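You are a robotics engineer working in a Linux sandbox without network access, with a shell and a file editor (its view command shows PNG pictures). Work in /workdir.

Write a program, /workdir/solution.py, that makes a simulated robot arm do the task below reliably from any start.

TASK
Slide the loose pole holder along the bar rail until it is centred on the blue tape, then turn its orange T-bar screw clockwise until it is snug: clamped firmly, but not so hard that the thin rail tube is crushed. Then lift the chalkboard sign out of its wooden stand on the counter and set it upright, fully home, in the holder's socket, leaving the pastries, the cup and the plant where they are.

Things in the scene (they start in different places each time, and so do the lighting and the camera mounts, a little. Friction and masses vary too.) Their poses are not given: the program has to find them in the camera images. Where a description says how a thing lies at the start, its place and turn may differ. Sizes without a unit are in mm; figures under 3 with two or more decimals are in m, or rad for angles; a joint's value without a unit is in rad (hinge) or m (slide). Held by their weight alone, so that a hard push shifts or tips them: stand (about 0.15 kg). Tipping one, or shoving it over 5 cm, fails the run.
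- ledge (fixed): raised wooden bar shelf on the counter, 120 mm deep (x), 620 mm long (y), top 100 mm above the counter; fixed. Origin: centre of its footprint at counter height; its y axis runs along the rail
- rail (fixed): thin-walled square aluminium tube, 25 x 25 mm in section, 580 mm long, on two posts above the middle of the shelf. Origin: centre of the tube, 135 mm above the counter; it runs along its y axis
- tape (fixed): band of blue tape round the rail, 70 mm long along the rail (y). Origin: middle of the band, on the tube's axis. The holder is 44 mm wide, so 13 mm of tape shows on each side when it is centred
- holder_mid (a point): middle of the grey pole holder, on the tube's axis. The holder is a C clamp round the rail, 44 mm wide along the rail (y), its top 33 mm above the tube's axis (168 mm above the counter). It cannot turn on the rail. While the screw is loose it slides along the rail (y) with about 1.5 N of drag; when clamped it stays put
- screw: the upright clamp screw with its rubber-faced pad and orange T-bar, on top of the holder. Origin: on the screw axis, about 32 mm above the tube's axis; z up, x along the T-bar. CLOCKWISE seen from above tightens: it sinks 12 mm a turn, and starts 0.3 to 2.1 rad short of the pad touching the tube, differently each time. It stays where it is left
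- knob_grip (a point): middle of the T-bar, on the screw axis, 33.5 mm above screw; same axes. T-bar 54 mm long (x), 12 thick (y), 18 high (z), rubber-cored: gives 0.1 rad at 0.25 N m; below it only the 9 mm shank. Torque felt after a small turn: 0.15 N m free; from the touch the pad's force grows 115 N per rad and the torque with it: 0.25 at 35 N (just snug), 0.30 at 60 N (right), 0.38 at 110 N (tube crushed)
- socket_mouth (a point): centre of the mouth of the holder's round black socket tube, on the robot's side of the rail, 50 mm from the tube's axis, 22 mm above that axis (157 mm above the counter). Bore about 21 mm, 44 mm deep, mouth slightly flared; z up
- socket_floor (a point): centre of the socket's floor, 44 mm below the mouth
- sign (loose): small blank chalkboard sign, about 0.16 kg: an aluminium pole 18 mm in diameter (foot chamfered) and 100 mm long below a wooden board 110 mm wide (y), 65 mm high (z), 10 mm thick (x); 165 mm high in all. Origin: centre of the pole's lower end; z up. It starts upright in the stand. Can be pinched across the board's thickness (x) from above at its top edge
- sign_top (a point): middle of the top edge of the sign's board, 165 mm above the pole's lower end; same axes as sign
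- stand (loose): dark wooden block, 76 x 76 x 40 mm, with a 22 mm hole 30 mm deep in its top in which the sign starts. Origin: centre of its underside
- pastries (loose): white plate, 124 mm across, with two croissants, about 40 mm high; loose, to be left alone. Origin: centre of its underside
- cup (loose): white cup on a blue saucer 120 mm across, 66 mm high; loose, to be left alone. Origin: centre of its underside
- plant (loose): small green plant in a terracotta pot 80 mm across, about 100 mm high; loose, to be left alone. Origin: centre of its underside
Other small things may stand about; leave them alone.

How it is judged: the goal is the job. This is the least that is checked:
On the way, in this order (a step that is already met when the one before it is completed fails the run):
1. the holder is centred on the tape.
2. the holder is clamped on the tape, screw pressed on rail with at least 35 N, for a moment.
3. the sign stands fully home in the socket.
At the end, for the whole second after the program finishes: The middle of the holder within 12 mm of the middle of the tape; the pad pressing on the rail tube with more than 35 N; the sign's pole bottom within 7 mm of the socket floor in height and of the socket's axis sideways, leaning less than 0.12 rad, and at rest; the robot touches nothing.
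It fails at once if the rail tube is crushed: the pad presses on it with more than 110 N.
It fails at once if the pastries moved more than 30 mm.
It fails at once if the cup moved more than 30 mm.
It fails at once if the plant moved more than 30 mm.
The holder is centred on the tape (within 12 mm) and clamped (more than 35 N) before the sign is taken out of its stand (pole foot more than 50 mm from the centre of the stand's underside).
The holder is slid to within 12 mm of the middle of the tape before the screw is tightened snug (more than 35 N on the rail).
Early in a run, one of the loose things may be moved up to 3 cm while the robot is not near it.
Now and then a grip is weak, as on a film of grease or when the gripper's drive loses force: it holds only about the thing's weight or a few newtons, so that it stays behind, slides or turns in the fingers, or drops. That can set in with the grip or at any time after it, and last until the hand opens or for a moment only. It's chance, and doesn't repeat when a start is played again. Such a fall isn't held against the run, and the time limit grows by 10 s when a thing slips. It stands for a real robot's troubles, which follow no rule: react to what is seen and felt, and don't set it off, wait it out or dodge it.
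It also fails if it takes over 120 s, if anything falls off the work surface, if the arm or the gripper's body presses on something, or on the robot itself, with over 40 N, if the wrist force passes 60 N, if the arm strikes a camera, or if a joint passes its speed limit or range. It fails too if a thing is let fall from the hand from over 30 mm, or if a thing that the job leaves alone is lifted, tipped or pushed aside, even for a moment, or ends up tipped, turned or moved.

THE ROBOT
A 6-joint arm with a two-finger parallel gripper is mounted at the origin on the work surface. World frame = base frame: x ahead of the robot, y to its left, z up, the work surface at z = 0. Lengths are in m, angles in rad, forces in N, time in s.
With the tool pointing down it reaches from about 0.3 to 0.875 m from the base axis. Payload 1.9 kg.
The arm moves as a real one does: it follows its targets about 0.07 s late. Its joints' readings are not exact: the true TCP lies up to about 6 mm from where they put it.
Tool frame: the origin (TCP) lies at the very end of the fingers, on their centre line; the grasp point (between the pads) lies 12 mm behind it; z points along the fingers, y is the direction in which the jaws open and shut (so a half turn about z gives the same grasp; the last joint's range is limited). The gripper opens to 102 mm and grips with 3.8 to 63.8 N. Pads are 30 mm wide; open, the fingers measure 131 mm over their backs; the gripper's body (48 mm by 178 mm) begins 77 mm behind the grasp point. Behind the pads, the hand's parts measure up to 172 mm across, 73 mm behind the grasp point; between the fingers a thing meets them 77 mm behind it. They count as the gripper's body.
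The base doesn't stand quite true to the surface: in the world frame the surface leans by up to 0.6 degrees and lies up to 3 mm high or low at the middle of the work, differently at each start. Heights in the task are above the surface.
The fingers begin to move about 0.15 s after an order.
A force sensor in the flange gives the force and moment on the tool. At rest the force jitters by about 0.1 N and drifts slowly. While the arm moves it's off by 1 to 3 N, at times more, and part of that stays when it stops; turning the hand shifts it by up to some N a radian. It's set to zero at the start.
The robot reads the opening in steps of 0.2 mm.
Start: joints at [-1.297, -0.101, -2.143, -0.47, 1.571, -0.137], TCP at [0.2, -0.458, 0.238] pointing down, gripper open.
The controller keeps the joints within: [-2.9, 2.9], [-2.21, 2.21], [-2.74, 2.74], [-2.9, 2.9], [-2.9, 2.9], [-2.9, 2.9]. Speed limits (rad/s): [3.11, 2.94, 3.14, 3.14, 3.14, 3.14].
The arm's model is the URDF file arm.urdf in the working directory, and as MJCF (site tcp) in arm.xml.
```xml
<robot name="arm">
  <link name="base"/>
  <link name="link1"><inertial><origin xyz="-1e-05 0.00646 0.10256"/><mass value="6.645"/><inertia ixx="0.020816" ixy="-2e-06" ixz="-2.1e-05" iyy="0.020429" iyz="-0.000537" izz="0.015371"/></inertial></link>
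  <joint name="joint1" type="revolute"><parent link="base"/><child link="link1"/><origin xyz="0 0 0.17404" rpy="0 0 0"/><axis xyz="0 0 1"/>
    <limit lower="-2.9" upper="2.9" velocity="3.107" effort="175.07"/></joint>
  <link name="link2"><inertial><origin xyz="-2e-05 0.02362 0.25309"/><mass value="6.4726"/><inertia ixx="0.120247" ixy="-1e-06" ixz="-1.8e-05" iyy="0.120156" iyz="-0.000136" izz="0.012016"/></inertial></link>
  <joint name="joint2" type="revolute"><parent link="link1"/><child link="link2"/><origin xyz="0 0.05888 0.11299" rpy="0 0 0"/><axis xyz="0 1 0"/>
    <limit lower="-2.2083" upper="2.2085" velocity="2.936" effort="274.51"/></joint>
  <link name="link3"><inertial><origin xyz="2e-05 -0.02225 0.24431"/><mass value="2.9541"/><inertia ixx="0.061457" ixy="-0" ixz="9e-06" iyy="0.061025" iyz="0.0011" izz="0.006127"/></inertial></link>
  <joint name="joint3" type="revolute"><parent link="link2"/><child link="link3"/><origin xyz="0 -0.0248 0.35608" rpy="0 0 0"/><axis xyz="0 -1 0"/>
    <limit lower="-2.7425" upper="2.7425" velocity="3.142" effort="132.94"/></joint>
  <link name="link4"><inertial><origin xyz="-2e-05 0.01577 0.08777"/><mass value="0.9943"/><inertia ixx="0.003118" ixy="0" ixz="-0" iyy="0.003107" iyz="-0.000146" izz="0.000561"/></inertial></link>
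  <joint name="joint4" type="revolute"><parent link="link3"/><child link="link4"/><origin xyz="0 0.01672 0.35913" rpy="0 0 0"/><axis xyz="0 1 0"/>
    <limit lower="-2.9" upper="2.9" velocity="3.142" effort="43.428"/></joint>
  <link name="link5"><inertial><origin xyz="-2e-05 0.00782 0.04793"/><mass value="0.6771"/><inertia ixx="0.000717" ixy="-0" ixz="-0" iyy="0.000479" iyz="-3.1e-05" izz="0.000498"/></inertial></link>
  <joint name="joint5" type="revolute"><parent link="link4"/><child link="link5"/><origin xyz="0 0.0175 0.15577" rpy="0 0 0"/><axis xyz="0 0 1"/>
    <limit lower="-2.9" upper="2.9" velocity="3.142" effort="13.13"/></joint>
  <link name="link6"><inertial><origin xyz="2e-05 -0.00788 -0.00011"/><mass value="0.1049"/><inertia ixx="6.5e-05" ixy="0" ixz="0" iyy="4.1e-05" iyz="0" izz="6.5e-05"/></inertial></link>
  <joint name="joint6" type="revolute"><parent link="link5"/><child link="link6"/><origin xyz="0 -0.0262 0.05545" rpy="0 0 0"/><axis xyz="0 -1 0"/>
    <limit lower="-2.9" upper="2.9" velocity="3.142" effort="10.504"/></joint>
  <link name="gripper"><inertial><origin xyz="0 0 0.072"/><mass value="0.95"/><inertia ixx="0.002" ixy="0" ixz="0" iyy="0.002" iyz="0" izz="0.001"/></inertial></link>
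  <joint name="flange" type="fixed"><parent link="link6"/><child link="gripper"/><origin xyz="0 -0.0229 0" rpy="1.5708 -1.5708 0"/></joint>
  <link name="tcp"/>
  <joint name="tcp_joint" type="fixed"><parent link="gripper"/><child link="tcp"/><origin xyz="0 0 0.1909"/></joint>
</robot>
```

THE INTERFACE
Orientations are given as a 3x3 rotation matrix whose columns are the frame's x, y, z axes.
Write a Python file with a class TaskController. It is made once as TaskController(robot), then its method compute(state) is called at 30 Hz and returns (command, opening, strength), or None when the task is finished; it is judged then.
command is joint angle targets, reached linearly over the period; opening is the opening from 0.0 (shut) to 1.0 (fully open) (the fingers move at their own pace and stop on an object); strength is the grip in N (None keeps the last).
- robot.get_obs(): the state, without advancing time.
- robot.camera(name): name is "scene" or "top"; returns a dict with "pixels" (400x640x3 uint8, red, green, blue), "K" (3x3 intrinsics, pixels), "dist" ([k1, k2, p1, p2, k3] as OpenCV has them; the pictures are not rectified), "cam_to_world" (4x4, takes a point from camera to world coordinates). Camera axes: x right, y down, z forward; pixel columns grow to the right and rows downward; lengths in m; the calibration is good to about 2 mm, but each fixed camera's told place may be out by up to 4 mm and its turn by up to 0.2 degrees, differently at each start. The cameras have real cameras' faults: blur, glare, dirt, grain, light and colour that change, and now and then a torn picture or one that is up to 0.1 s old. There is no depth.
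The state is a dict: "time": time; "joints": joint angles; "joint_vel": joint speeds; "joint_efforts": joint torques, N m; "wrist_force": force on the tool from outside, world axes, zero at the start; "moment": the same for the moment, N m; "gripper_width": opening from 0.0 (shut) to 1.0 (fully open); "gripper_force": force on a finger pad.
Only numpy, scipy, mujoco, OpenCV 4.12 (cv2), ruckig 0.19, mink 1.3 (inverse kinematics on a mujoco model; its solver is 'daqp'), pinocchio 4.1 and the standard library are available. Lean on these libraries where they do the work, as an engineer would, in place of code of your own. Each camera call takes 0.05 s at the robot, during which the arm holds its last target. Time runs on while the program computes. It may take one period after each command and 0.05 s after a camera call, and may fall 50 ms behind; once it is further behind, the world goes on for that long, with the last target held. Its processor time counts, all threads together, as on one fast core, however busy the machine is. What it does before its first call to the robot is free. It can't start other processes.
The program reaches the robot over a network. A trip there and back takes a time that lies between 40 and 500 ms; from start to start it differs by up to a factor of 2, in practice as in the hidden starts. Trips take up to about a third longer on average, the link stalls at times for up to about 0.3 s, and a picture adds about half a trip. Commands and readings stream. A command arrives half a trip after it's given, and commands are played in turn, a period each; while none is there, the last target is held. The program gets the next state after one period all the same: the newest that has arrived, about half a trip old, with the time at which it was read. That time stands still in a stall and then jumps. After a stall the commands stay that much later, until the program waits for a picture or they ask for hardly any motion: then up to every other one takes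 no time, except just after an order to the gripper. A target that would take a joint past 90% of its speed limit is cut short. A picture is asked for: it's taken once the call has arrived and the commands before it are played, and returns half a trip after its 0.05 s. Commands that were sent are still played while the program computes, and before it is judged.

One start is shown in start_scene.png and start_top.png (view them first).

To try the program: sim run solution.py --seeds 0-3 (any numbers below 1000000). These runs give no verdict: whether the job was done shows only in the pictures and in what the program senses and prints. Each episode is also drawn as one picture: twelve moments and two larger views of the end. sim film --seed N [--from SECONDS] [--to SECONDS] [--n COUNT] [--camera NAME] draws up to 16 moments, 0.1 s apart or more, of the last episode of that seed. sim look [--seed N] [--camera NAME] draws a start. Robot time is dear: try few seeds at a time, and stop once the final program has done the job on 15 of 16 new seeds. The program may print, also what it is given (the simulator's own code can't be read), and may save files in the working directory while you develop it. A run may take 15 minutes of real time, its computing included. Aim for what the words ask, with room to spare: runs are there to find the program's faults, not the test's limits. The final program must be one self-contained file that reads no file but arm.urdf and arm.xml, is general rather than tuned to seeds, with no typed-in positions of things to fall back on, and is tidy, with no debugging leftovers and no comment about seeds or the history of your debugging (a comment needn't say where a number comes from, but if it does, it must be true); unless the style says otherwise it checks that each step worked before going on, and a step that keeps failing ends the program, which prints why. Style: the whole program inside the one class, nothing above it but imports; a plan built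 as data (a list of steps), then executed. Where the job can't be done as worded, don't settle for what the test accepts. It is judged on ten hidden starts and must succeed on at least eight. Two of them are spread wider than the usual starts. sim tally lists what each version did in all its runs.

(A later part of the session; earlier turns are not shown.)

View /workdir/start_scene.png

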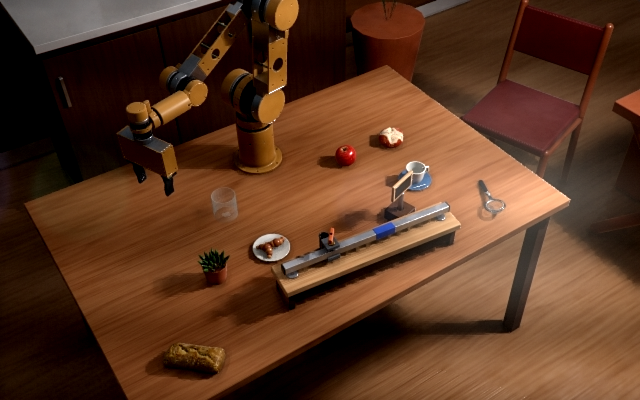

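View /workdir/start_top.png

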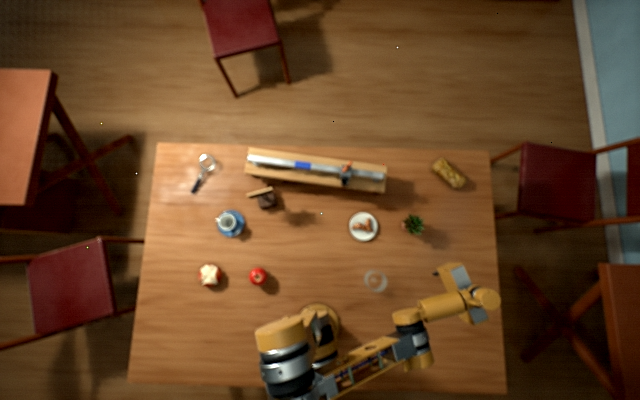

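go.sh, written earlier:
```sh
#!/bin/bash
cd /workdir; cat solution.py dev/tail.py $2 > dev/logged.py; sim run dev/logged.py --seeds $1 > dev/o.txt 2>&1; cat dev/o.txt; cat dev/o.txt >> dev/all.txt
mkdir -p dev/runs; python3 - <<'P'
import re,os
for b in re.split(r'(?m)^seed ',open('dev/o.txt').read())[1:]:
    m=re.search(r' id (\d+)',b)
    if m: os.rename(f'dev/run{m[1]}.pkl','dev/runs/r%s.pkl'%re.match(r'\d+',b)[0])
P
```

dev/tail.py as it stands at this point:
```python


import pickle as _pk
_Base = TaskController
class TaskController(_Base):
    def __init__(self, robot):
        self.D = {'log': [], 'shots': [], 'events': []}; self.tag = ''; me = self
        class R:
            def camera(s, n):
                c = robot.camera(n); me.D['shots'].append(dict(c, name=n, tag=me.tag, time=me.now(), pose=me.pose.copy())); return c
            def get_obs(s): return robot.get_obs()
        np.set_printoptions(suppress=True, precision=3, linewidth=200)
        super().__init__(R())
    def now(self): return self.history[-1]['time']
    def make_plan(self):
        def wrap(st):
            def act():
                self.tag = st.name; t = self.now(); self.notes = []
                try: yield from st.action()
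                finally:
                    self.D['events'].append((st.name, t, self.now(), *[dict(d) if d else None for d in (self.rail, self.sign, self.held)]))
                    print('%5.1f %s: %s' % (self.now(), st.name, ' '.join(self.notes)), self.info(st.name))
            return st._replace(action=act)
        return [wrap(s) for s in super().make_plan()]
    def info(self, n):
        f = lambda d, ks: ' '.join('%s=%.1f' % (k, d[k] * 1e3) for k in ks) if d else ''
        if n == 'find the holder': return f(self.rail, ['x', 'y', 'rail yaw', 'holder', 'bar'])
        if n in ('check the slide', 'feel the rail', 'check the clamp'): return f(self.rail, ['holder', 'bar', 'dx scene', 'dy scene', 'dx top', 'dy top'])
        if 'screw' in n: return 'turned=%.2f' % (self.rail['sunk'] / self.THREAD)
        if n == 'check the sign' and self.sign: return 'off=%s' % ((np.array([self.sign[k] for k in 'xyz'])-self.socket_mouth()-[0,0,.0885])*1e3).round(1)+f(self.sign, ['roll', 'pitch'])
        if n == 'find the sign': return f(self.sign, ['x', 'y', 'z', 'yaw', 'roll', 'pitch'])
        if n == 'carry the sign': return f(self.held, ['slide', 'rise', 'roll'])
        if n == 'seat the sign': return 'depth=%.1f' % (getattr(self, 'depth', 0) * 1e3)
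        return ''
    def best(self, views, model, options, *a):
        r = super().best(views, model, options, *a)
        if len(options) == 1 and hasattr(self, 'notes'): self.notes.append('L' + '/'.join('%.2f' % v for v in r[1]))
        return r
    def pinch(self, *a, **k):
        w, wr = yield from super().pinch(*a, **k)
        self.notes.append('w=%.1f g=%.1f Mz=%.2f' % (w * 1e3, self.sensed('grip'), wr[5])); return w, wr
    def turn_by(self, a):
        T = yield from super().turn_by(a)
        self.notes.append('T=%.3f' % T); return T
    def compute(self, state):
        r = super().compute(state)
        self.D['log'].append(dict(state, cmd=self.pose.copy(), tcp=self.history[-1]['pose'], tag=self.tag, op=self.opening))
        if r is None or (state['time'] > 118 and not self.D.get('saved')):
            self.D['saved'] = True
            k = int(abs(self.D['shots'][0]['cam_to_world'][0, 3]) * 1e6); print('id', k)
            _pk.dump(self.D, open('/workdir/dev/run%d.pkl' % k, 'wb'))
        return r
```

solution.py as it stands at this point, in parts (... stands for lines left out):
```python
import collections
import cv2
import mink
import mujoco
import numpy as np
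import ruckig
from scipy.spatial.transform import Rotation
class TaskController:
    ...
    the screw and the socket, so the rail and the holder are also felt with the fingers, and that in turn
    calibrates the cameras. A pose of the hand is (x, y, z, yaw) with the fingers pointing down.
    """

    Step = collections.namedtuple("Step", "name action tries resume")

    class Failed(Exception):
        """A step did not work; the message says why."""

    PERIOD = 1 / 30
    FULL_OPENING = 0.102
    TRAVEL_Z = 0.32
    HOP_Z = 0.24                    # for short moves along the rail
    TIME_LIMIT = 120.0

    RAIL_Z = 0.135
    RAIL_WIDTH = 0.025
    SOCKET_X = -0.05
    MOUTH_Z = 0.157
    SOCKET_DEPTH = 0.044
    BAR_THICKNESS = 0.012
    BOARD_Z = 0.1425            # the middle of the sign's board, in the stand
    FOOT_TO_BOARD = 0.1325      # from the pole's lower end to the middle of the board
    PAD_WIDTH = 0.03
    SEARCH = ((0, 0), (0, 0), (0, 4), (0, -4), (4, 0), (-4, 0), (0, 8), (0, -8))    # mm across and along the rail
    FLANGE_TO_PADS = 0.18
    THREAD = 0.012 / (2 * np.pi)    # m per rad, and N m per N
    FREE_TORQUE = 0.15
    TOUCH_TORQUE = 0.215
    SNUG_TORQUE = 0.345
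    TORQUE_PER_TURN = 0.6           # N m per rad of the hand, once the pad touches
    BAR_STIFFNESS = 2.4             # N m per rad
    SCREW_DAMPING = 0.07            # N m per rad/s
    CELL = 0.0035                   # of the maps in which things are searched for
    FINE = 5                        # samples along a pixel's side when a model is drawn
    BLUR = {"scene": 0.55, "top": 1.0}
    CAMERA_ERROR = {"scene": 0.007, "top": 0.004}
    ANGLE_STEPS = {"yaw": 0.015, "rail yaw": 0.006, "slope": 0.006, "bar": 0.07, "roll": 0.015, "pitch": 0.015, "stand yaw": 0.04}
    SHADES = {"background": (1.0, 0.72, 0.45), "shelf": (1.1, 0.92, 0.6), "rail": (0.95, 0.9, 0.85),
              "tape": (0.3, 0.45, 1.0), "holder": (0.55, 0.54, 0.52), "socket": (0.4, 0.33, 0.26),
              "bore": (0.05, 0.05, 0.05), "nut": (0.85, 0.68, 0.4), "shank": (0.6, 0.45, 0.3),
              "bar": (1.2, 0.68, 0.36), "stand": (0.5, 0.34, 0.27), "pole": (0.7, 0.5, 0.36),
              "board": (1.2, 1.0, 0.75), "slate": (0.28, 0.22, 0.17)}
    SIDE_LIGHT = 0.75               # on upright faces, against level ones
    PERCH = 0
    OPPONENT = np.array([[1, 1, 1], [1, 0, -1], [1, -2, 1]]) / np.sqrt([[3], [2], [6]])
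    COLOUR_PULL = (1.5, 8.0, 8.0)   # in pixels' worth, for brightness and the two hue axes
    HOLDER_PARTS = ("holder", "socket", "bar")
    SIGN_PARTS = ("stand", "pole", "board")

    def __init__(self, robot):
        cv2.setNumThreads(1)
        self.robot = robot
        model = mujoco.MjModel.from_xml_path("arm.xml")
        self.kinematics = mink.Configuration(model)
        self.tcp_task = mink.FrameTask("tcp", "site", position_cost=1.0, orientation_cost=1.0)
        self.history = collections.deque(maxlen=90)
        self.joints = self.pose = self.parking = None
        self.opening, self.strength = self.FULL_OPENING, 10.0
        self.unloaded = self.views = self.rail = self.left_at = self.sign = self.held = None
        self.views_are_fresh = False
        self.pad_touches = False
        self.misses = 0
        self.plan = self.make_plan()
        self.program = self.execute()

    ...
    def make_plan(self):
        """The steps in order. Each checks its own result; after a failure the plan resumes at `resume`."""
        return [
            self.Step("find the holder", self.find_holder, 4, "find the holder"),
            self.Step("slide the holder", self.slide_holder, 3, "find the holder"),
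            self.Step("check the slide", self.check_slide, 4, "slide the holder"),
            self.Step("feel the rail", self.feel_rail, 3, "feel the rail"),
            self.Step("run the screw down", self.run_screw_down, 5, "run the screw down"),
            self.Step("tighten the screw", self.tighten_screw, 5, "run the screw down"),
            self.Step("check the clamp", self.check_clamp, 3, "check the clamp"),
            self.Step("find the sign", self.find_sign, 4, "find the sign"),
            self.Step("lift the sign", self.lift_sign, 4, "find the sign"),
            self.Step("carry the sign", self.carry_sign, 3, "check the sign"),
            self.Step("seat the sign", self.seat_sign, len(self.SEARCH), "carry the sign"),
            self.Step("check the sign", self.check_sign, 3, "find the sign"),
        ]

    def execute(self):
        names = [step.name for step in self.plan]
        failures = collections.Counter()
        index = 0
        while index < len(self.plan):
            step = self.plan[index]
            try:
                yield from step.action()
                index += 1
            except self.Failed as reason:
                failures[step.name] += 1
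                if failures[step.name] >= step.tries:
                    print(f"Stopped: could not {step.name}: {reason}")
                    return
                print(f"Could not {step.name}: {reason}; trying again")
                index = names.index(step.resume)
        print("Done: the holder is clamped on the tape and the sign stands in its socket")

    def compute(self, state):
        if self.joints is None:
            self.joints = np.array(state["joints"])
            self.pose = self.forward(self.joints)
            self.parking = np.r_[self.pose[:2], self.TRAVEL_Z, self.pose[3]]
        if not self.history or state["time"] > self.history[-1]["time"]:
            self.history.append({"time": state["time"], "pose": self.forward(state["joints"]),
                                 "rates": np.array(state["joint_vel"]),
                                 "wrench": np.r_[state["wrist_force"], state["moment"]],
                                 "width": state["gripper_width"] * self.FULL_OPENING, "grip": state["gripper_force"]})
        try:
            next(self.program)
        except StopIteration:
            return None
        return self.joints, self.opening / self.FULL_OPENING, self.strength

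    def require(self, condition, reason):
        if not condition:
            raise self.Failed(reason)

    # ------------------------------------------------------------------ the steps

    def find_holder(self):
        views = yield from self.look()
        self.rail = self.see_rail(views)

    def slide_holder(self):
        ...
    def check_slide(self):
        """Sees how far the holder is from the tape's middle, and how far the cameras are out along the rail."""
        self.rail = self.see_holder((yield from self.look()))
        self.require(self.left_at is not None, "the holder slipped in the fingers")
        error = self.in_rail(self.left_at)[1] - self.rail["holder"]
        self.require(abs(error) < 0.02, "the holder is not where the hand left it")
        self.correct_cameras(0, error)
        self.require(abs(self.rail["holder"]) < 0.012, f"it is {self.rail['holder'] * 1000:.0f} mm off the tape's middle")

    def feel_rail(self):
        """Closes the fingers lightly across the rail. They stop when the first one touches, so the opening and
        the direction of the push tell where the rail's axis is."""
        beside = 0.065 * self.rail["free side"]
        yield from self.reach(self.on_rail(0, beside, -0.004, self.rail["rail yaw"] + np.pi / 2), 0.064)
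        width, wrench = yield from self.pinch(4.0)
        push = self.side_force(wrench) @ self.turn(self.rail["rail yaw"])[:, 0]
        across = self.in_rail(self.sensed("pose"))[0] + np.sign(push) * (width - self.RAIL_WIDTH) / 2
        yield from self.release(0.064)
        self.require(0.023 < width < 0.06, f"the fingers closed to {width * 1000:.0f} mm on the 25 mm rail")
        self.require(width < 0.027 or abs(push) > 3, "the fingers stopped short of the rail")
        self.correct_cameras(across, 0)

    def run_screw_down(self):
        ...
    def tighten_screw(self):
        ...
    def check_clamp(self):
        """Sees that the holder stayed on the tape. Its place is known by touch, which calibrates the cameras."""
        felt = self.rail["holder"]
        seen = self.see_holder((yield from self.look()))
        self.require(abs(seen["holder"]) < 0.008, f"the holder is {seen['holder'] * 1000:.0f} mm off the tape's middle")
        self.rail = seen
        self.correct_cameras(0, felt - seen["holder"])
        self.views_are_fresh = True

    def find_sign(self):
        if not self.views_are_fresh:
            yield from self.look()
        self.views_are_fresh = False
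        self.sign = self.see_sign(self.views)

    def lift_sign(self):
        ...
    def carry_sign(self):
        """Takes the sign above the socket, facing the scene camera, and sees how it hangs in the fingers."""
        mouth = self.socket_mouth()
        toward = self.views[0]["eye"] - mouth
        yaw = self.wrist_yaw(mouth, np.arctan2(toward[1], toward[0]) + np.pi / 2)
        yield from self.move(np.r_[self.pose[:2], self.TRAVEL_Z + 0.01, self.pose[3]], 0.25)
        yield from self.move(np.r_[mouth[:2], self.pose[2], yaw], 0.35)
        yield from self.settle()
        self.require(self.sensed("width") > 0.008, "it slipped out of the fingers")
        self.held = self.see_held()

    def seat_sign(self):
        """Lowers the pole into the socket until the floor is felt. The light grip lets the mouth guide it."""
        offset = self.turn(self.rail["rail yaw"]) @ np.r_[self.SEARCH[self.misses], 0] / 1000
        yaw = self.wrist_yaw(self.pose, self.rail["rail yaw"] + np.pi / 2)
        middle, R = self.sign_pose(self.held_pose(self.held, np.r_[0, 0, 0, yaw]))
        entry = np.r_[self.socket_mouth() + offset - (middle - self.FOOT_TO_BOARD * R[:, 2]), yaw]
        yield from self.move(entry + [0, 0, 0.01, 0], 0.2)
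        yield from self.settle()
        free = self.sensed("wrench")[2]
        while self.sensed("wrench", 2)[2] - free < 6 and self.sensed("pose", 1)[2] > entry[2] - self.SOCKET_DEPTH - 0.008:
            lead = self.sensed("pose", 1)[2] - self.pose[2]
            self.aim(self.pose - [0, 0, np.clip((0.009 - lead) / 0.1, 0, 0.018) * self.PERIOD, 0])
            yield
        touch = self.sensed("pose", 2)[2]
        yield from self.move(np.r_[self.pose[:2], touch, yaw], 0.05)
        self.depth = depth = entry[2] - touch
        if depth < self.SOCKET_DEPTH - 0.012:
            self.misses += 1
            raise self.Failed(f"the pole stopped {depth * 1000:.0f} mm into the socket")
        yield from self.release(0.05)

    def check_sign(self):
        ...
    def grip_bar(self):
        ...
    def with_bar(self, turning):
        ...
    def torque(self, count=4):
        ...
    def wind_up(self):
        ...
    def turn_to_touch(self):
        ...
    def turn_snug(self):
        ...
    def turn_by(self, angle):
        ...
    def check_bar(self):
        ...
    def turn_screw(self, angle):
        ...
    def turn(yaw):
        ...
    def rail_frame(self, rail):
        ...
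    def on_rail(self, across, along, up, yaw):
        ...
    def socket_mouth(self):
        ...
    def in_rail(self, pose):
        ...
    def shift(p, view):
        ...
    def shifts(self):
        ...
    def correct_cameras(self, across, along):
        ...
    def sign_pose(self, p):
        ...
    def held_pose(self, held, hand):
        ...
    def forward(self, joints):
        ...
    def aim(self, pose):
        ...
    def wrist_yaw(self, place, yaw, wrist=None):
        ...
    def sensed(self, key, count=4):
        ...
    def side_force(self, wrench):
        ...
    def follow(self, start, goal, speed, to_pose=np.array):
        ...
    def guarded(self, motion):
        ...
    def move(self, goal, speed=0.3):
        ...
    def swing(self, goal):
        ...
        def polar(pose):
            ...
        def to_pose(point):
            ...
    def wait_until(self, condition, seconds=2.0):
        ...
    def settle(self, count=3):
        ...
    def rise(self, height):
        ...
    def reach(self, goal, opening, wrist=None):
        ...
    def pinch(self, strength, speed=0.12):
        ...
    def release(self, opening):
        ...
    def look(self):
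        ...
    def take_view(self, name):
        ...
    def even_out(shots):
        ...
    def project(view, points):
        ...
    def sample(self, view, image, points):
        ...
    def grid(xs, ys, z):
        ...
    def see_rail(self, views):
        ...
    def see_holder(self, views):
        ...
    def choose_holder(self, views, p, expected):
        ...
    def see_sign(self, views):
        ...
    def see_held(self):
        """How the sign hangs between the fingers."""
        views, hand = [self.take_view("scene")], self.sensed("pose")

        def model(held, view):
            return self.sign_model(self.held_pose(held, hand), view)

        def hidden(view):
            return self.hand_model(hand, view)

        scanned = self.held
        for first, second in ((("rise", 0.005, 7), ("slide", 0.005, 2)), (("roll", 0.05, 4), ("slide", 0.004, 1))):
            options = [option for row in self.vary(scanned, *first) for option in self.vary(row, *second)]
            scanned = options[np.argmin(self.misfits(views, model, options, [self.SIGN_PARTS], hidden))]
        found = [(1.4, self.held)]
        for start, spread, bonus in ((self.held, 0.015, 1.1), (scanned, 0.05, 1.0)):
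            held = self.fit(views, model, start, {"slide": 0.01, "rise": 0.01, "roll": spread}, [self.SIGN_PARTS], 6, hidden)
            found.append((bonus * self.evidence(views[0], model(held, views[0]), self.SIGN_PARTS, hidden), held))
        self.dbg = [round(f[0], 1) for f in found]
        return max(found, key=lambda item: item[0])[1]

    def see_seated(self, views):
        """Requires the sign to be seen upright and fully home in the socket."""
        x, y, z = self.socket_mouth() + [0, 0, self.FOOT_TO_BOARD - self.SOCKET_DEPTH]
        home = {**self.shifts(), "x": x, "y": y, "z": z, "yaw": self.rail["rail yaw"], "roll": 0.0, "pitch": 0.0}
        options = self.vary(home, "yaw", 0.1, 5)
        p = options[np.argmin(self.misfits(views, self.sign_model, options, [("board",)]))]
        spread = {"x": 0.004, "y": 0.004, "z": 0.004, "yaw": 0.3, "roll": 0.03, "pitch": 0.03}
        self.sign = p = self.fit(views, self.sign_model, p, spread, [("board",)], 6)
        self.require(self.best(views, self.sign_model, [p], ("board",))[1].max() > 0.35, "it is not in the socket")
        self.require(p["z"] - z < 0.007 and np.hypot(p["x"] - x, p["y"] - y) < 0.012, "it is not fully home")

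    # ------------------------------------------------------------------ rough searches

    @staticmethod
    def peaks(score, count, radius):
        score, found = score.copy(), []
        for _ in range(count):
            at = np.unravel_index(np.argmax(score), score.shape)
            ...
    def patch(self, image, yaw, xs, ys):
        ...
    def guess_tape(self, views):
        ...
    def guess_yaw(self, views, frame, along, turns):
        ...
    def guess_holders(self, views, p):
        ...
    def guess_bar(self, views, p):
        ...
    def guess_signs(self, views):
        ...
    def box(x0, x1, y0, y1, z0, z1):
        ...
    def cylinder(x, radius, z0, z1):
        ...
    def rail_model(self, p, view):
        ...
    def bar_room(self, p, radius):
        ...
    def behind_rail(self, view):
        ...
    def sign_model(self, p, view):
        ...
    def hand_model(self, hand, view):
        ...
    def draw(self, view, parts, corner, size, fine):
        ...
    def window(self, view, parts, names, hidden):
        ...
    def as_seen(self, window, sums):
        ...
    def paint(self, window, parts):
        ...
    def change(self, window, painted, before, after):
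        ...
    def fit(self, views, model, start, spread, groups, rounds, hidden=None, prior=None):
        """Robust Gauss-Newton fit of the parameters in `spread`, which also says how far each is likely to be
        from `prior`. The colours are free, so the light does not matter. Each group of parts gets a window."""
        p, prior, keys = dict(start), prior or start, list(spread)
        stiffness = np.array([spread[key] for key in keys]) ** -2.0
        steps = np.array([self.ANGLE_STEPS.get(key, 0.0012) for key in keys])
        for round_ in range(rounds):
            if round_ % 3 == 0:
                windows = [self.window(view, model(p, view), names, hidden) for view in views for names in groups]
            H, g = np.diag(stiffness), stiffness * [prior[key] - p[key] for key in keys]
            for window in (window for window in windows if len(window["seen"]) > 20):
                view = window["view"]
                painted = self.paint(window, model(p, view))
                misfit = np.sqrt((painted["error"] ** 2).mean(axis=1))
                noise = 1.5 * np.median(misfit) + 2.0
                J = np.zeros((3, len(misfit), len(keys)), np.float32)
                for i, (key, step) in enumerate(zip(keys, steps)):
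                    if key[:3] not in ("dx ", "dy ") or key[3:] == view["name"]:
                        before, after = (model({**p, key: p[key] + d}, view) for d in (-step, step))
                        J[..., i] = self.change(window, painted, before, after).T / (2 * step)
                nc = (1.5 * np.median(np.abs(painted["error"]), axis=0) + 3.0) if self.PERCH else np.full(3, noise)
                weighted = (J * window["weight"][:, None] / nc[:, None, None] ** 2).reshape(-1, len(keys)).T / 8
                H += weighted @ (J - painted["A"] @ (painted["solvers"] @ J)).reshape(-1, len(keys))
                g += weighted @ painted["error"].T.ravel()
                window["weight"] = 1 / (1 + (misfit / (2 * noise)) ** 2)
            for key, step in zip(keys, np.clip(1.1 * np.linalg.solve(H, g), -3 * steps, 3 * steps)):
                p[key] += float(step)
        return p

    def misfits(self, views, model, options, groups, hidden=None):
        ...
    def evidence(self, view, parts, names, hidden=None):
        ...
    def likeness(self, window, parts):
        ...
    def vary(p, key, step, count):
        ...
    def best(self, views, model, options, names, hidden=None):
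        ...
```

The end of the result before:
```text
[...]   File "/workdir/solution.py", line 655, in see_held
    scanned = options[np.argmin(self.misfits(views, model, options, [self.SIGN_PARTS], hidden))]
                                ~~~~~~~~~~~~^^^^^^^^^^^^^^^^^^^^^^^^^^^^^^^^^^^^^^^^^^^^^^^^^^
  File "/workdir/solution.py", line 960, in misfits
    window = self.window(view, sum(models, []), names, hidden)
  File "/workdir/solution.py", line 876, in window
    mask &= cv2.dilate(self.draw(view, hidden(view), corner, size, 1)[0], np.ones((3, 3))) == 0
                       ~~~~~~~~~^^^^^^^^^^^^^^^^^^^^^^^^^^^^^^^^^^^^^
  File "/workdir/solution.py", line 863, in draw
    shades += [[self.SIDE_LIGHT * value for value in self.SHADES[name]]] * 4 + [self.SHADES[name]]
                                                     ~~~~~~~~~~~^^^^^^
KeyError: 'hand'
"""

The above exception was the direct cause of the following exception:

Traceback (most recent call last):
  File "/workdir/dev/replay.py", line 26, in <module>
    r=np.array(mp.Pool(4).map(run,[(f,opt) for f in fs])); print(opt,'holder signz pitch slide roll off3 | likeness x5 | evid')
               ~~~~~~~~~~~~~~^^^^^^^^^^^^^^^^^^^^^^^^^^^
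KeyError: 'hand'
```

```bash
cd /workdir; sed -i 's/"slate": (0.28, 0.22, 0.17)}/"slate": (0.28, 0.22, 0.17), "hand": (1.0, 0.7, 0.2)}/' solution.py; wc solution.py; grep -o "def [a-z_]*" solution.py | sort | uniq -d
export OMP_NUM_THREADS=1 OPENBLAS_NUM_THREADS=1; python3 dev/replay.py "[dict(SIDE_LIGHT=1),dict(SIDE_LIGHT=.75),dict(SIDE_LIGHT=.6),dict(SIDE_LIGHT=.75,PERCH=1)]" v
```

```text
  995  6500 56511 solution.py
{'SIDE_LIGHT': 1} holder signz pitch slide roll off3 | likeness x5 | evid
r10   [ 1.1  0.8  2.2  0.5  0.5 -2.5 -2.6 -0.4  5.4  8.2  4.5  6.7  3.8  7.   2.4  5.8  4.9  6.7  3.3  3. ]
r11   [ 0.2  0.2  0.7  3.7 -1.  -1.4 -0.2  0.1  4.   7.   6.1  5.9  3.5  5.1  8.   3.1  6.8  6.9  2.2  2. ]
r12   [ 0.5 -5.1  1.5 -9.4  0.6 -6.9  2.9 -4.9  1.1  3.6  4.   5.5  2.9  4.3  7.3  7.2  7.3  6.8  1.5  1.4]
r4    [-0.1  1.5  0.5 -0.2 -0.1 -2.8 -1.2  0.2  5.2  8.8  4.7  6.8  2.6  6.9  7.2  7.7  3.5  7.   3.9  3.6]
r5    [ 0.6 -6.   2.3  4.4 -0.8 -3.3 -1.1 -1.8  7.4  4.5  4.1  5.3  5.1  5.4  8.3  7.5  7.8  5.9  2.3  2.1]
r6    [ 0.4 -1.8  1.4 -3.6 -0.1 -3.4 -2.4 -1.2  2.7  7.3  5.4  6.   3.3  5.8  6.5  6.2  3.2  6.3  3.7  3.4]
r7    [ 0.4 -0.5  0.3 -0.1 -1.1 -2.7 -1.  -0.3  3.2  8.8  3.8  5.9  2.3  6.9  5.2  6.7  4.   6.4  2.   1.8]
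r8    [-0.1 -4.4  1.7  2.7 -0.6 -1.6 -2.1 -1.2  3.2  8.6  4.8  6.4  3.   6.3  3.8  7.2  5.9  7.1  1.9  1.8]
r9    [-0.  -1.1  1.2  3.  -1.  -2.   0.2 -0.3  6.1  3.8  4.3  4.9  5.3  4.6  8.   6.6  7.8  6.3  2.7  2.5]
mean  [ 0.3 -1.8  1.3  0.1 -0.4 -3.  -0.8 -1.1  4.3  6.7  4.6  5.9  3.5  5.8  6.3  6.5  5.7  6.6  2.6  2.4]
std   [0.4 2.6 0.7 4.1 0.6 1.5 1.6 1.5 1.8 2.  0.7 0.6 1.  1.  2.  1.3 1.8 0.4 0.8 0.7]
{'SIDE_LIGHT': 0.75} holder signz pitch slide roll off3 | likeness x5 | evid
r10   [ 0.8  0.9  2.  -0.2  0.7 -1.9 -2.4  0.4  5.7  8.3  4.7  6.6  5.1  6.8  3.3  6.4  7.1  6.8  3.3  3. ]
r11   [ 0.3  1.2  0.7  4.2 -1.  -0.8 -0.3  0.8  3.7  7.5  5.9  5.9  4.3  5.1  8.7  3.   8.3  7.   2.2  2. ]
r12   [ 5.  -4.2  2.  -9.   1.1 -5.6  1.8 -3.2 -0.5  3.6  4.1  5.3  2.4  4.   7.   7.4  6.9  7.1  1.5  1.4]
r4    [-0.6  2.4  0.9  0.4  0.1 -2.  -1.3  1.1  5.6  9.2  4.6  6.7  3.5  7.   8.3  8.3  6.   7.1  4.   3.7]
r5    [ 0.3 -4.   3.   3.2 -1.  -1.5 -2.4  0.2  7.4  5.   4.8  5.2  4.9  5.3  8.2  7.3  7.5  6.1  2.3  2.1]
r6    [ 0.4 -1.3  1.8 -3.6 -0.  -2.6 -2.4 -0.1  4.8  7.4  6.3  5.8  4.8  5.2  8.2  5.7  5.5  6.1  3.8  3.4]
r7    [ 0.  -0.1  0.9 -0.  -1.2 -1.7 -1.6  0.8  4.4  8.9  4.4  5.9  3.7  6.9  7.   6.9  6.3  6.4  2.   1.8]
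r8    [ 0.1 -3.8  0.  -2.9 -0.6 -1.4 -2.  -1.   3.4  8.9  5.   6.3  4.1  6.4  7.   7.2  7.2  7.1  1.9  1.7]
r9    [ 0.1  0.5  1.8  2.4 -1.  -0.5 -0.8  1.4  6.   4.1  4.8  4.6  5.5  4.6  8.   6.8  7.9  6.6  2.7  2.5]
mean  [ 0.7 -0.9  1.5 -0.6 -0.3 -2.  -1.3  0.1  4.5  7.   5.   5.8  4.2  5.7  7.3  6.6  7.   6.7  2.6  2.4]
std   [1.5 2.3 0.8 3.8 0.8 1.4 1.3 1.3 2.1 2.1 0.7 0.7 0.9 1.  1.5 1.4 0.9 0.4 0.8 0.8]
{'SIDE_LIGHT': 0.6} holder signz pitch slide roll off3 | likeness x5 | evid
r10   [ 0.7  0.9  2.  -0.3  0.7 -1.4 -2.5  1.   5.6  8.3  4.7  6.4  5.4  6.7  3.5  6.6  8.1  6.7  3.3  3. ]
r11   [ 0.4  0.   0.7  3.5 -1.  -0.6 -0.4  1.1  3.3  7.7  5.6  5.7  4.5  5.2  8.5  3.6  8.8  6.9  2.2  2. ]
r12   [ 0.  -1.7  2.7 -7.4  1.1 -3.5  0.2 -0.7  0.5  4.4  4.   4.9  2.4  4.4  6.4  7.6  6.1  7.1  1.5  1.4]
r4    [-0.9  3.1  0.9  0.7 -0.1 -1.5 -1.5  1.7  5.5  9.2  4.5  6.5  3.7  6.9  8.5  8.4  7.3  7.   4.   3.6]
r5    [ 0.1 -3.2  2.8  2.7 -1.1 -0.9 -2.7  1.3  7.   5.5  5.   5.1  4.6  5.4  7.6  7.2  6.7  6.1  2.2  2.1]
r6    [ 0.5 -0.5  1.6 -3.5 -0.1 -2.  -2.   0.3  5.7  7.3  6.5  5.6  5.3  4.8  8.9  5.2  6.6  5.9  3.8  3.5]
r7    [ 0.3  0.1  0.9  0.2 -1.1 -1.7 -1.7  1.3  4.8  8.8  4.5  5.9  4.1  6.8  7.8  7.   7.6  6.4  2.   1.8]
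r8    [-0.1 -3.6 -0.3 -2.7 -0.6 -0.9 -2.3 -0.3  3.3  8.9  4.8  6.2  4.3  6.3  7.   7.2  7.5  7.   1.9  1.7]
r9    [-0.1  1.6  1.7  1.8 -1.   0.8 -1.5  2.7  5.6  4.5  4.7  4.3  5.3  4.8  7.4  6.7  7.3  6.6  2.6  2.4]
mean  [ 0.1 -0.4  1.5 -0.5 -0.4 -1.3 -1.6  0.9  4.6  7.2  4.9  5.6  4.4  5.7  7.3  6.6  7.3  6.6  2.6  2.4]
std   [0.4 2.  0.9 3.3 0.8 1.1 0.9 1.  1.8 1.8 0.7 0.7 0.9 0.9 1.5 1.3 0.8 0.4 0.8 0.8]
{'SIDE_LIGHT': 0.75, 'PERCH': 1} holder signz pitch slide roll off3 | likeness x5 | evid
r10   [-0.6  0.5  1.9 -0.6  0.4 -1.9 -1.5 -0.1  5.7  8.4  4.8  6.7  5.   6.9  2.4  6.4  7.1  6.9  3.5  3.4]
r11   [-1.9  0.6  1.2  4.2 -0.3 -1.   0.2 -0.   3.7  7.3  5.8  6.4  4.1  5.2  8.7  2.8  8.3  7.   2.1  1.9]
r12   [ 2.1 -1.8  1.4 -7.4  1.1 -4.1  0.9 -1.2 -0.8  4.   4.1  5.2  2.6  4.4  7.   7.5  6.8  7.1  1.5  1.4]
r4    [-3.5  1.9  0.7  0.5  0.7 -1.6 -0.   1.   5.7  9.1  4.6  7.   3.2  7.   8.3  8.2  5.9  7.1  4.2  3.8]
r5    [-1.5 -5.   1.6  3.6 -0.8 -2.5 -0.7 -1.1  7.4  4.9  4.8  5.3  5.   5.6  8.2  7.5  7.6  6.1  2.2  2. ]
r6    [-0.7 -0.4  1.  -2.9  0.1 -2.3 -1.9  0.   4.8  7.4  6.3  5.9  4.8  5.2  8.3  5.9  5.6  6.1  3.7  3.4]
r7    [-1.3 -0.1 -0.4  0.9 -0.9 -2.  -0.9  0.3  4.4  8.9  4.5  6.   3.7  6.9  7.2  7.   6.4  6.6  1.9  1.8]
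r8    [-1.2 -4.   0.6 -2.6 -0.3 -1.2 -1.2 -1.2  3.4  9.   5.   6.3  4.   6.5  6.9  7.1  7.1  7.2  1.9  1.7]
r9    [-1.1 -0.8  1.4  3.  -0.7 -1.3 -0.1  0.4  6.1  3.9  4.7  4.5  5.5  4.7  8.   6.6  7.9  6.8  2.7  2.5]
mean  [-1.1 -1.   1.  -0.1 -0.1 -2.  -0.6 -0.2  4.5  7.   5.   5.9  4.2  5.8  7.2  6.6  7.   6.8  2.6  2.4]
std   [1.4 2.1 0.7 3.5 0.7 0.9 0.9 0.7 2.2 2.  0.6 0.7 0.9 1.  1.8 1.5 0.9 0.4 0.9 0.8]
```

```bash
cd /workdir; python3 - <<'E'
s=open('solution.py').read()
def rep(a,b,new):
    global s
    i=s.index(a); j=s.index(b,i); s=s[:i]+new+s[j:]
def sub(a,b):
    global s
    assert a in s,a
    s=s.replace(a,b)
sub("SIDE_LIGHT = 0.75 ","SIDE_LIGHT = 0.6  "); sub("    PERCH = 0\n","")
rep("                nc = (1.5","                H += weighted",'''                weighted = (J * window["weight"][:, None]).reshape(-1, len(keys)).T / (8 * noise ** 2)
''')
sub("        self.dbg = [round(f[0], 1) for f in found]\n","")
sub("found = [(1.4, self.held)]","found = [(1.3, self.held)]")
sub("self.depth = depth =","depth =")
sub('''        """A step did not work; the message says why."""
''','''        """A step did not work. `resume` names the step to go on with, if it is not the usual one."""

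        def __init__(self, reason, resume=None):
            super().__init__(reason)
            self.resume = resume
''')
sub("index = names.index(step.resume)","index = names.index(reason.resume or step.resume)")
sub('''    def require(self, condition, reason):
        if not condition:
            raise self.Failed(reason)''','''    def require(self, condition, reason, resume=None):
        if not condition:
            raise self.Failed(reason, resume)''')
sub('self.carry_sign, 3, "check the sign")','self.carry_sign, 4, "carry the sign")')
sub('self.check_sign, 3, "find the sign")','self.check_sign, 3, "check the sign")')
sub('"it slipped out of the fingers")','"it slipped out of the fingers", "find the sign")')
sub('''        self.views_are_fresh = False
        self.sign = self.see_sign(self.views)''','''        self.views_are_fresh = False
        self.require(not (self.held and self.is_seated(self.views)), "it fell into the socket", "check the sign")
        self.sign = self.see_sign(self.views)''')
sub('''        yield from self.look()
        self.views_are_fresh = True
        self.see_seated(self.views)
''','''        self.require(self.is_seated((yield from self.look())), "it is not seen upright and fully home in the socket")
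''')
sub('''    def see_seated(self, views):
        """Requires the sign to be seen upright and fully home in the socket."""''','''    def is_seated(self, views):
        """Whether the sign is seen upright and fully home in the socket."""''')
rep('        self.sign = p = self.fit(views, self.sign_model, p, spread, [("board",)], 6)','    # ------------------------------------------------------------------ rough','''        p = self.fit(views, self.sign_model, p, spread, [("board",)], 6)
        return (self.best(views, self.sign_model, [p], ("board",))[1].max() > 0.4 and p["z"] - z < 0.007
                and np.hypot(p["x"] - x, p["y"] - y) < 0.012 and np.hypot(p["roll"], p["pitch"]) < 0.1)

''')
sub('''        if depth < self.SOCKET_DEPTH - 0.012:''','''        self.require(self.sensed("width") > 0.008, "it slipped out of the fingers", "find the sign")
        if depth < self.SOCKET_DEPTH - 0.012:''')
sub('beside = 0.065 * self.rail["free side"]','beside = self.rail["holder"] + 0.07 * self.rail["free side"]')
sub('abs(seen["holder"]) < 0.008','abs(seen["holder"]) < 0.01')
open('solution.py','w').write(s)
t=open('dev/tail.py').read()
t=t.replace("if n == 'check the sign' and self.sign: return 'off=%s' % ((np.array([self.sign[k] for k in 'xyz'])-self.socket_mouth()-[0,0,.0885])*1e3).round(1)+f(self.sign, ['roll', 'pitch'])","if n == 'check the sign' and 'z' in self.last: return 'off=%s' % ((np.array([self.last[k] for k in 'xyz'])-self.socket_mouth()-[0,0,.0885])*1e3).round(1)+f(self.last, ['roll', 'pitch'])")
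t=t.replace("return 'depth=%.1f' % (getattr(self, 'depth', 0) * 1e3)","return 'tcp z - rise=%.1f maxMxy=%.2f' % (1e3*(self.sensed('pose',1)[2]+self.held['rise']-.2455), max(np.hypot(*(h['wrench'][3:5]-self.history[0]['wrench'][3:5])) for h in list(self.history)[:50]))")
t=t.replace("    def compute(","    def fit(self, *a, **k):\n        self.last = super().fit(*a, **k); return self.last\n    def evidence(self, *a):\n        e = super().evidence(*a); self.notes.append('E%.1f' % e); return e\n    def compute(")
t=t.replace("' '.join(self.notes))","' '.join(self.notes[-1:] if st.name == 'find the sign' else self.notes))")
open('dev/tail.py','w').write(t)
E
dev/go.sh 100-107 | grep -v -e drawn -e printed -e " id " | cut -c1-150
```

```text
seed 100: ran (63.37 s, 2.97 s of it while the program computed)
  peaks (forces smoothed over 0.04 s; joint_speed as a share of its limit): {'wrist_N': 25.85, 'joint_speed': 0.64}
      1.5 find the holder: L0.71/0.51 L0.51/0.53 x=559.3 y=221.3 rail yaw=-113.4 holder=-137.0 bar=-202.2
     10.4 slide the holder: w=43.9 g=5.0 Mz=0.01 
     14.9 check the slide: L0.58/0.58 holder=0.7 bar=-180.0 dx scene=2.6 dy scene=3.4 dx top=-0.3 dy top=-6.3
     20.4 feel the rail: w=31.7 g=4.0 Mz=0.05 holder=0.7 bar=-180.0 dx scene=-1.1 dy scene=3.8 dx top=-4.0 dy top=-5.9
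     32.5 run the screw down: w=12.2 g=4.0 Mz=0.06 T=0.149 turned=1.51
     37.0 tighten the screw: w=12.0 g=4.0 Mz=0.02 T=0.314 T=0.361 turned=1.54
     41.4 check the clamp: L0.54/0.53 holder=0.6 bar=1458.5 dx scene=-1.5 dy scene=3.9 dx top=-5.3 dy top=-7.3
     41.4 find the sign: L0.77/0.66 x=447.2 y=193.0 z=141.7 yaw=-328.6 roll=4.5 pitch=0.7
     48.9 lift the sign: w=9.9 g=14.0 Mz=0.01 
     50.5 carry the sign: E3.1 E3.1 slide=1.4 rise=6.0 roll=-16.8
     57.5 seat the sign:  tcp z - rise=-1.2 maxMxy=0.55
     61.8 check the sign: L0.69/0.62 off=[-1.3 -1.4 -0.3]roll=-22.3 pitch=27.4
    Done: the holder is clamped on the tape and the sign stands in its socket
seed 101: ran (117.87 s, 6.7 s of it while the program computed)
  peaks (forces smoothed over 0.04 s; joint_speed as a share of its limit): {'wrist_N': 23.92, 'joint_speed': 0.59}
      2.3 find the holder: L0.25/0.92 L0.05/0.56 x=665.3 y=134.2 rail yaw=12.1 holder=-182.8 bar=-550.2
     11.9 slide the holder: w=44.1 g=5.0 Mz=0.08 
     17.1 check the slide: L0.08/0.65 holder=-3.6 bar=-593.8 dx scene=13.8 dy scene=-11.4 dx top=-4.9 dy top=-2.8
     22.8 feel the rail: w=26.7 g=4.0 Mz=0.10 holder=-3.6 bar=-593.8 dx scene=14.7 dy scene=-11.3 dx top=-4.0 dy top=-2.8
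     34.2 run the screw down: w=12.0 g=4.0 Mz=-0.04 T=0.161 turned=1.11
     41.6 tighten the screw: w=13.5 g=4.0 Mz=0.10 w=12.2 g=4.0 Mz=0.09 T=0.305 T=0.366 turned=1.12
     46.6 check the clamp: L0.06/0.68 holder=2.9 bar=1489.8 dx scene=11.7 dy scene=-10.2 dx top=-4.4 dy top=-1.6
     46.6 find the sign: L0.69/0.84 x=530.5 y=155.2 z=155.2 yaw=298.8 roll=-16.5 pitch=-11.7
     54.2 lift the sign: w=9.9 g=13.9 Mz=0.00 
     56.1 carry the sign: E2.0 E2.0 slide=1.8 rise=5.8 roll=19.3
     62.8 seat the sign:  tcp z - rise=13.4 maxMxy=0.59
    Could not seat the sign: the pole stopped 30 mm into the socket; trying again
     64.9 carry the sign: E2.2 E2.2 slide=2.8 rise=6.5 roll=49.9
     71.4 seat the sign:  tcp z - rise=13.6 maxMxy=0.56
    Could not seat the sign: the pole stopped 30 mm into the socket; trying again
     73.5 carry the sign: E2.5 E2.5 slide=3.8 rise=6.8 roll=83.1
     79.6 seat the sign:  tcp z - rise=17.7 maxMxy=0.20
    Could not seat the sign: the pole stopped 23 mm into the socket; trying again
     81.7 carry the sign: E2.4 E2.7 slide=5.9 rise=6.5 roll=162.9
     87.5 seat the sign:  tcp z - rise=21.3 maxMxy=0.69
    Could not seat the sign: the pole stopped 17 mm into the socket; trying again
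     89.5 carry the sign: E2.7 E2.7 slide=6.5 rise=6.2 roll=176.2
     95.0 seat the sign:  tcp z - rise=25.4 maxMxy=1.01
    Could not seat the sign: the pole stopped 13 mm into the socket; trying again
     97.0 carry the sign: E2.6 E2.6 slide=7.8 rise=6.2 roll=214.7
    102.5 seat the sign:  tcp z - rise=26.9 maxMxy=1.07
    Could not seat the sign: the pole stopped 10 mm into the socket; trying again
    104.6 carry the sign: E3.1 E3.2 slide=9.0 rise=5.7 roll=259.7
    109.8 seat the sign:  tcp z - rise=27.1 maxMxy=0.75
    Could not seat the sign: the pole stopped 8 mm into the socket; trying again
    111.9 carry the sign: E2.9 E3.1 slide=11.4 rise=6.5 roll=330.7
    116.2 seat the sign:  tcp z - rise=45.3 maxMxy=0.21
    Stopped: could not seat the sign: the pole stopped -12 mm into the socket
seed 102: ran (61.8 s, 2.9 s of it while the program computed)
  peaks (forces smoothed over 0.04 s; joint_speed as a share of its limit): {'wrist_N': 20.99, 'joint_speed': 0.64}
      1.4 find the holder: L0.60/0.86 L0.59/0.74 x=667.3 y=89.7 rail yaw=-44.0 holder=-267.1 bar=-227.8
     11.0 slide the holder: w=44.1 g=5.0 Mz=-0.08 
     15.1 check the slide: L0.53/0.70 holder=6.1 bar=-227.1 dx scene=-6.8 dy scene=4.3 dx top=2.4 dy top=3.6
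     20.4 feel the rail: w=28.4 g=4.0 Mz=-0.09 holder=6.1 bar=-227.1 dx scene=-8.9 dy scene=4.4 dx top=0.2 dy top=3.7
     31.1 run the screw down: w=12.0 g=4.0 Mz=0.01 T=0.155 turned=1.39
     35.6 tighten the screw: w=12.0 g=4.0 Mz=-0.00 T=0.314 T=0.350 turned=1.44
     40.1 check the clamp: L0.50/0.72 holder=0.4 bar=-1639.3 dx scene=-8.8 dy scene=3.9 dx top=0.3 dy top=2.9
     40.1 find the sign: L0.90/0.84 x=545.2 y=138.5 z=142.3 yaw=578.0 roll=-0.2 pitch=2.3
     47.3 lift the sign: w=9.9 g=14.0 Mz=0.01 
     49.1 carry the sign: E3.7 E3.7 slide=0.7 rise=6.3 roll=11.9
     55.9 seat the sign:  tcp z - rise=0.9 maxMxy=0.67
     60.3 check the sign: L0.75/0.77 off=[-2.  -1.1  0.5]roll=3.8 pitch=21.5
    Done: the holder is clamped on the tape and the sign stands in its socket
seed 103: ran (69.42 s, 2.98 s of it while the program computed)
  peaks (forces smoothed over 0.04 s; joint_speed as a share of its limit): {'wrist_N': 22.55, 'joint_speed': 0.64}
      2.2 find the holder: L0.34/0.54 L0.57/0.41 x=615.5 y=187.6 rail yaw=89.8 holder=-196.0 bar=-769.4
     11.5 slide the holder: w=44.1 g=5.0 Mz=-0.09 
     16.7 check the slide: L0.52/0.45 holder=2.4 bar=-779.2 dx scene=9.5 dy scene=-9.4 dx top=-2.2 dy top=4.7
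     22.4 feel the rail: w=37.9 g=4.0 Mz=-0.06 holder=2.4 bar=-779.2 dx scene=2.6 dy scene=-10.0 dx top=-9.1 dy top=4.1
     36.6 run the screw down: w=13.4 g=3.8 Mz=0.06 w=12.5 g=3.9 Mz=0.07 T=0.147 turned=1.23
     41.4 tighten the screw: w=12.0 g=4.0 Mz=0.06 T=0.302 T=0.341 turned=1.27
     46.6 check the clamp: L0.53/0.55 holder=0.3 bar=1157.3 dx scene=2.6 dy scene=-9.9 dx top=-7.4 dy top=3.8
     46.6 find the sign: L0.84/0.69 x=473.0 y=-284.6 z=143.9 yaw=-154.3 roll=2.5 pitch=6.8
     53.3 lift the sign: w=9.9 g=14.0 Mz=-0.01 
     55.9 carry the sign: E2.5 E2.5 slide=-3.6 rise=2.4 roll=-8.1
     63.3 seat the sign:  tcp z - rise=-1.6 maxMxy=0.04
     67.7 check the sign: L0.62/0.76 off=[ 1.3 -3.7  4.1]roll=1.5 pitch=-8.7
    Done: the holder is clamped on the tape and the sign stands in its socket
seed 104: ran (63.3 s, 2.93 s of it while the program computed)
  peaks (forces smoothed over 0.04 s; joint_speed as a share of its limit): {'wrist_N': 21.48, 'joint_speed': 0.63}
      2.0 find the holder: L0.62/0.87 L0.59/0.64 x=681.2 y=163.7 rail yaw=-83.3 holder=-244.3 bar=-464.0
     11.5 slide the holder: w=44.1 g=5.0 Mz=-0.07 
     16.4 check the slide: L0.60/0.72 holder=2.2 bar=-455.3 dx scene=9.4 dy scene=-3.8 dx top=-2.9 dy top=-0.1
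     21.7 feel the rail: w=35.0 g=4.0 Mz=-0.08 holder=2.2 bar=-455.3 dx scene=4.0 dy scene=-3.3 dx top=-8.3 dy top=0.3
     31.9 run the screw down: w=12.0 g=4.0 Mz=-0.01 T=0.149 turned=1.28
     36.6 tighten the screw: w=12.0 g=4.0 Mz=0.05 T=0.315 T=0.344 turned=1.30
     41.0 check the clamp: L0.60/0.75 holder=-0.1 bar=1417.8 dx scene=4.1 dy scene=-3.8 dx top=-8.3 dy top=-0.4
     41.0 find the sign: L0.72/0.74 x=521.3 y=-295.1 z=142.3 yaw=-525.7 roll=-7.2 pitch=21.3
     47.8 lift the sign: w=9.9 g=13.9 Mz=-0.00 
     50.3 carry the sign: E2.3 E2.3 slide=-3.7 rise=4.8 roll=-14.4
     57.5 seat the sign:  tcp z - rise=-0.0 maxMxy=0.67
     61.7 check the sign: L0.72/0.74 off=[-0.4 -0.5  1.1]roll=9.0 pitch=30.9
    Done: the holder is clamped on the tape and the sign stands in its socket
seed 105: ran (59.2 s, 2.71 s of it while the program computed)
  peaks (forces smoothed over 0.04 s; joint_speed as a share of its limit): {'wrist_N': 19.94, 'joint_speed': 0.54}
      1.7 find the holder: L0.43/0.86 L0.57/0.66 x=652.9 y=81.5 rail yaw=1.3 holder=-183.3 bar=-744.1
     10.2 slide the holder: w=44.1 g=5.0 Mz=-0.06 
     14.4 check the slide: L0.56/0.67 holder=6.2 bar=-707.9 dx scene=-10.9 dy scene=1.5 dx top=3.3 dy top=4.6
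     19.6 feel the rail: w=28.2 g=4.0 Mz=-0.05 holder=6.2 bar=-707.9 dx scene=-12.9 dy scene=1.5 dx top=1.2 dy top=4.6
     29.3 run the screw down: w=12.0 g=4.0 Mz=0.05 T=0.163 turned=1.02
     33.7 tighten the screw: w=12.7 g=3.9 Mz=0.05 T=0.300 T=0.375 turned=1.04
     37.7 check the clamp: L0.57/0.71 holder=0.6 bar=1456.5 dx scene=-13.0 dy scene=1.8 dx top=1.7 dy top=4.9
     37.7 find the sign: L0.81/0.73 x=473.7 y=-240.4 z=142.3 yaw=-213.5 roll=-1.4 pitch=15.7
     44.4 lift the sign: w=9.9 g=14.0 Mz=0.00 
     46.6 carry the sign: E0.5 E2.9 slide=0.3 rise=-17.2 roll=-18.9
     53.5 seat the sign:  tcp z - rise=0.1 maxMxy=0.26
     57.7 check the sign: L0.78/0.70 off=[-1.6  0.3  0.2]roll=-10.3 pitch=42.1
    Done: the holder is clamped on the tape and the sign stands in its socket
seed 106: ran (68.15 s, 5.1 s of it while the program computed)
  peaks (forces smoothed over 0.04 s; joint_speed as a share of its limit): {'wrist_N': 20.52, 'joint_speed': 0.64}
      1.9 find the holder: L-0.02/0.54 L-0.08/0.20 
    Could not find the holder: the holder is not to be seen; trying again
      5.7 find the holder: L0.49/0.54 L-0.02/0.18 
    Could not find the holder: the holder is not to be seen; trying again
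      8.4 find the holder: L0.39/0.55 L0.50/0.56 x=564.0 y=105.3 rail yaw=-7.4 holder=-150.6 bar=26.8
     16.8 slide the holder: w=44.1 g=5.0 Mz=-0.06 
     21.1 check the slide: L0.52/0.51 holder=1.0 bar=70.0 dx scene=-1.8 dy scene=1.6 dx top=1.5 dy top=-2.2
     26.2 feel the rail: w=36.6 g=4.0 Mz=-0.05 holder=1.0 bar=70.0 dx scene=-7.9 dy scene=1.6 dx top=-4.7 dy top=-2.2
     38.0 run the screw down: w=12.5 g=3.9 Mz=0.05 T=0.149 turned=2.03
     42.5 tighten the screw: w=12.0 g=4.0 Mz=0.09 T=0.313 T=0.357 turned=2.04
     46.7 check the clamp: L0.48/0.50 holder=-0.7 bar=-1929.4 dx scene=-8.4 dy scene=1.3 dx top=-3.6 dy top=-3.2
     46.7 find the sign: L0.69/0.68 x=452.5 y=-142.0 z=139.2 yaw=-149.6 roll=16.7 pitch=14.5
     53.4 lift the sign: w=9.9 g=14.0 Mz=-0.00 
     55.4 carry the sign: E1.6 E1.7 slide=1.6 rise=6.9 roll=-9.6
     62.2 seat the sign:  tcp z - rise=-0.6 maxMxy=0.04
     66.6 check the sign: L0.74/0.58 off=[-2.4 -2.8 -0.1]roll=-7.6 pitch=27.0
    Done: the holder is clamped on the tape and the sign stands in its socket
seed 107: ran (63.18 s, 2.33 s of it while the program computed)
  peaks (forces smoothed over 0.04 s; joint_speed as a share of its limit): {'wrist_N': 22.88, 'joint_speed': 0.64}
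      2.1 find the holder: L0.64/0.62 L0.61/0.57 x=628.5 y=40.6 rail yaw=57.1 holder=-183.4 bar=-123.8
     10.9 slide the holder: w=44.1 g=5.0 Mz=-0.05 
     15.2 check the slide: L0.58/0.65 holder=-1.4 bar=-97.3 dx scene=3.2 dy scene=-1.9 dx top=-0.7 dy top=-4.1
     20.5 feel the rail: w=26.2 g=4.0 Mz=-0.09 holder=-1.4 bar=-97.3 dx scene=2.1 dy scene=-2.0 dx top=-1.8 dy top=-4.2
     32.4 run the screw down: w=12.0 g=4.0 Mz=0.04 T=0.156 turned=1.65
     37.1 tighten the screw: w=12.2 g=4.0 Mz=-0.07 T=0.266 T=0.356 turned=1.77
     41.4 check the clamp: L0.57/0.60 holder=-0.6 bar=-1867.1 dx scene=1.7 dy scene=-2.3 dx top=-2.9 dy top=-5.2
     41.4 find the sign: L0.73/0.67 x=461.8 y=39.0 z=140.5 yaw=-279.9 roll=-6.9 pitch=13.5
     48.4 lift the sign: w=9.9 g=13.9 Mz=0.00 
     50.0 carry the sign: E2.4 E2.4 slide=0.8 rise=7.0 roll=-1.5
     56.9 seat the sign:  tcp z - rise=-1.5 maxMxy=0.06
     61.6 check the sign: L0.75/0.69 off=[-1.3 -0.  -0.7]roll=-8.0 pitch=41.3
    Done: the holder is clamped on the tape and the sign stands in its socket
8 run
```

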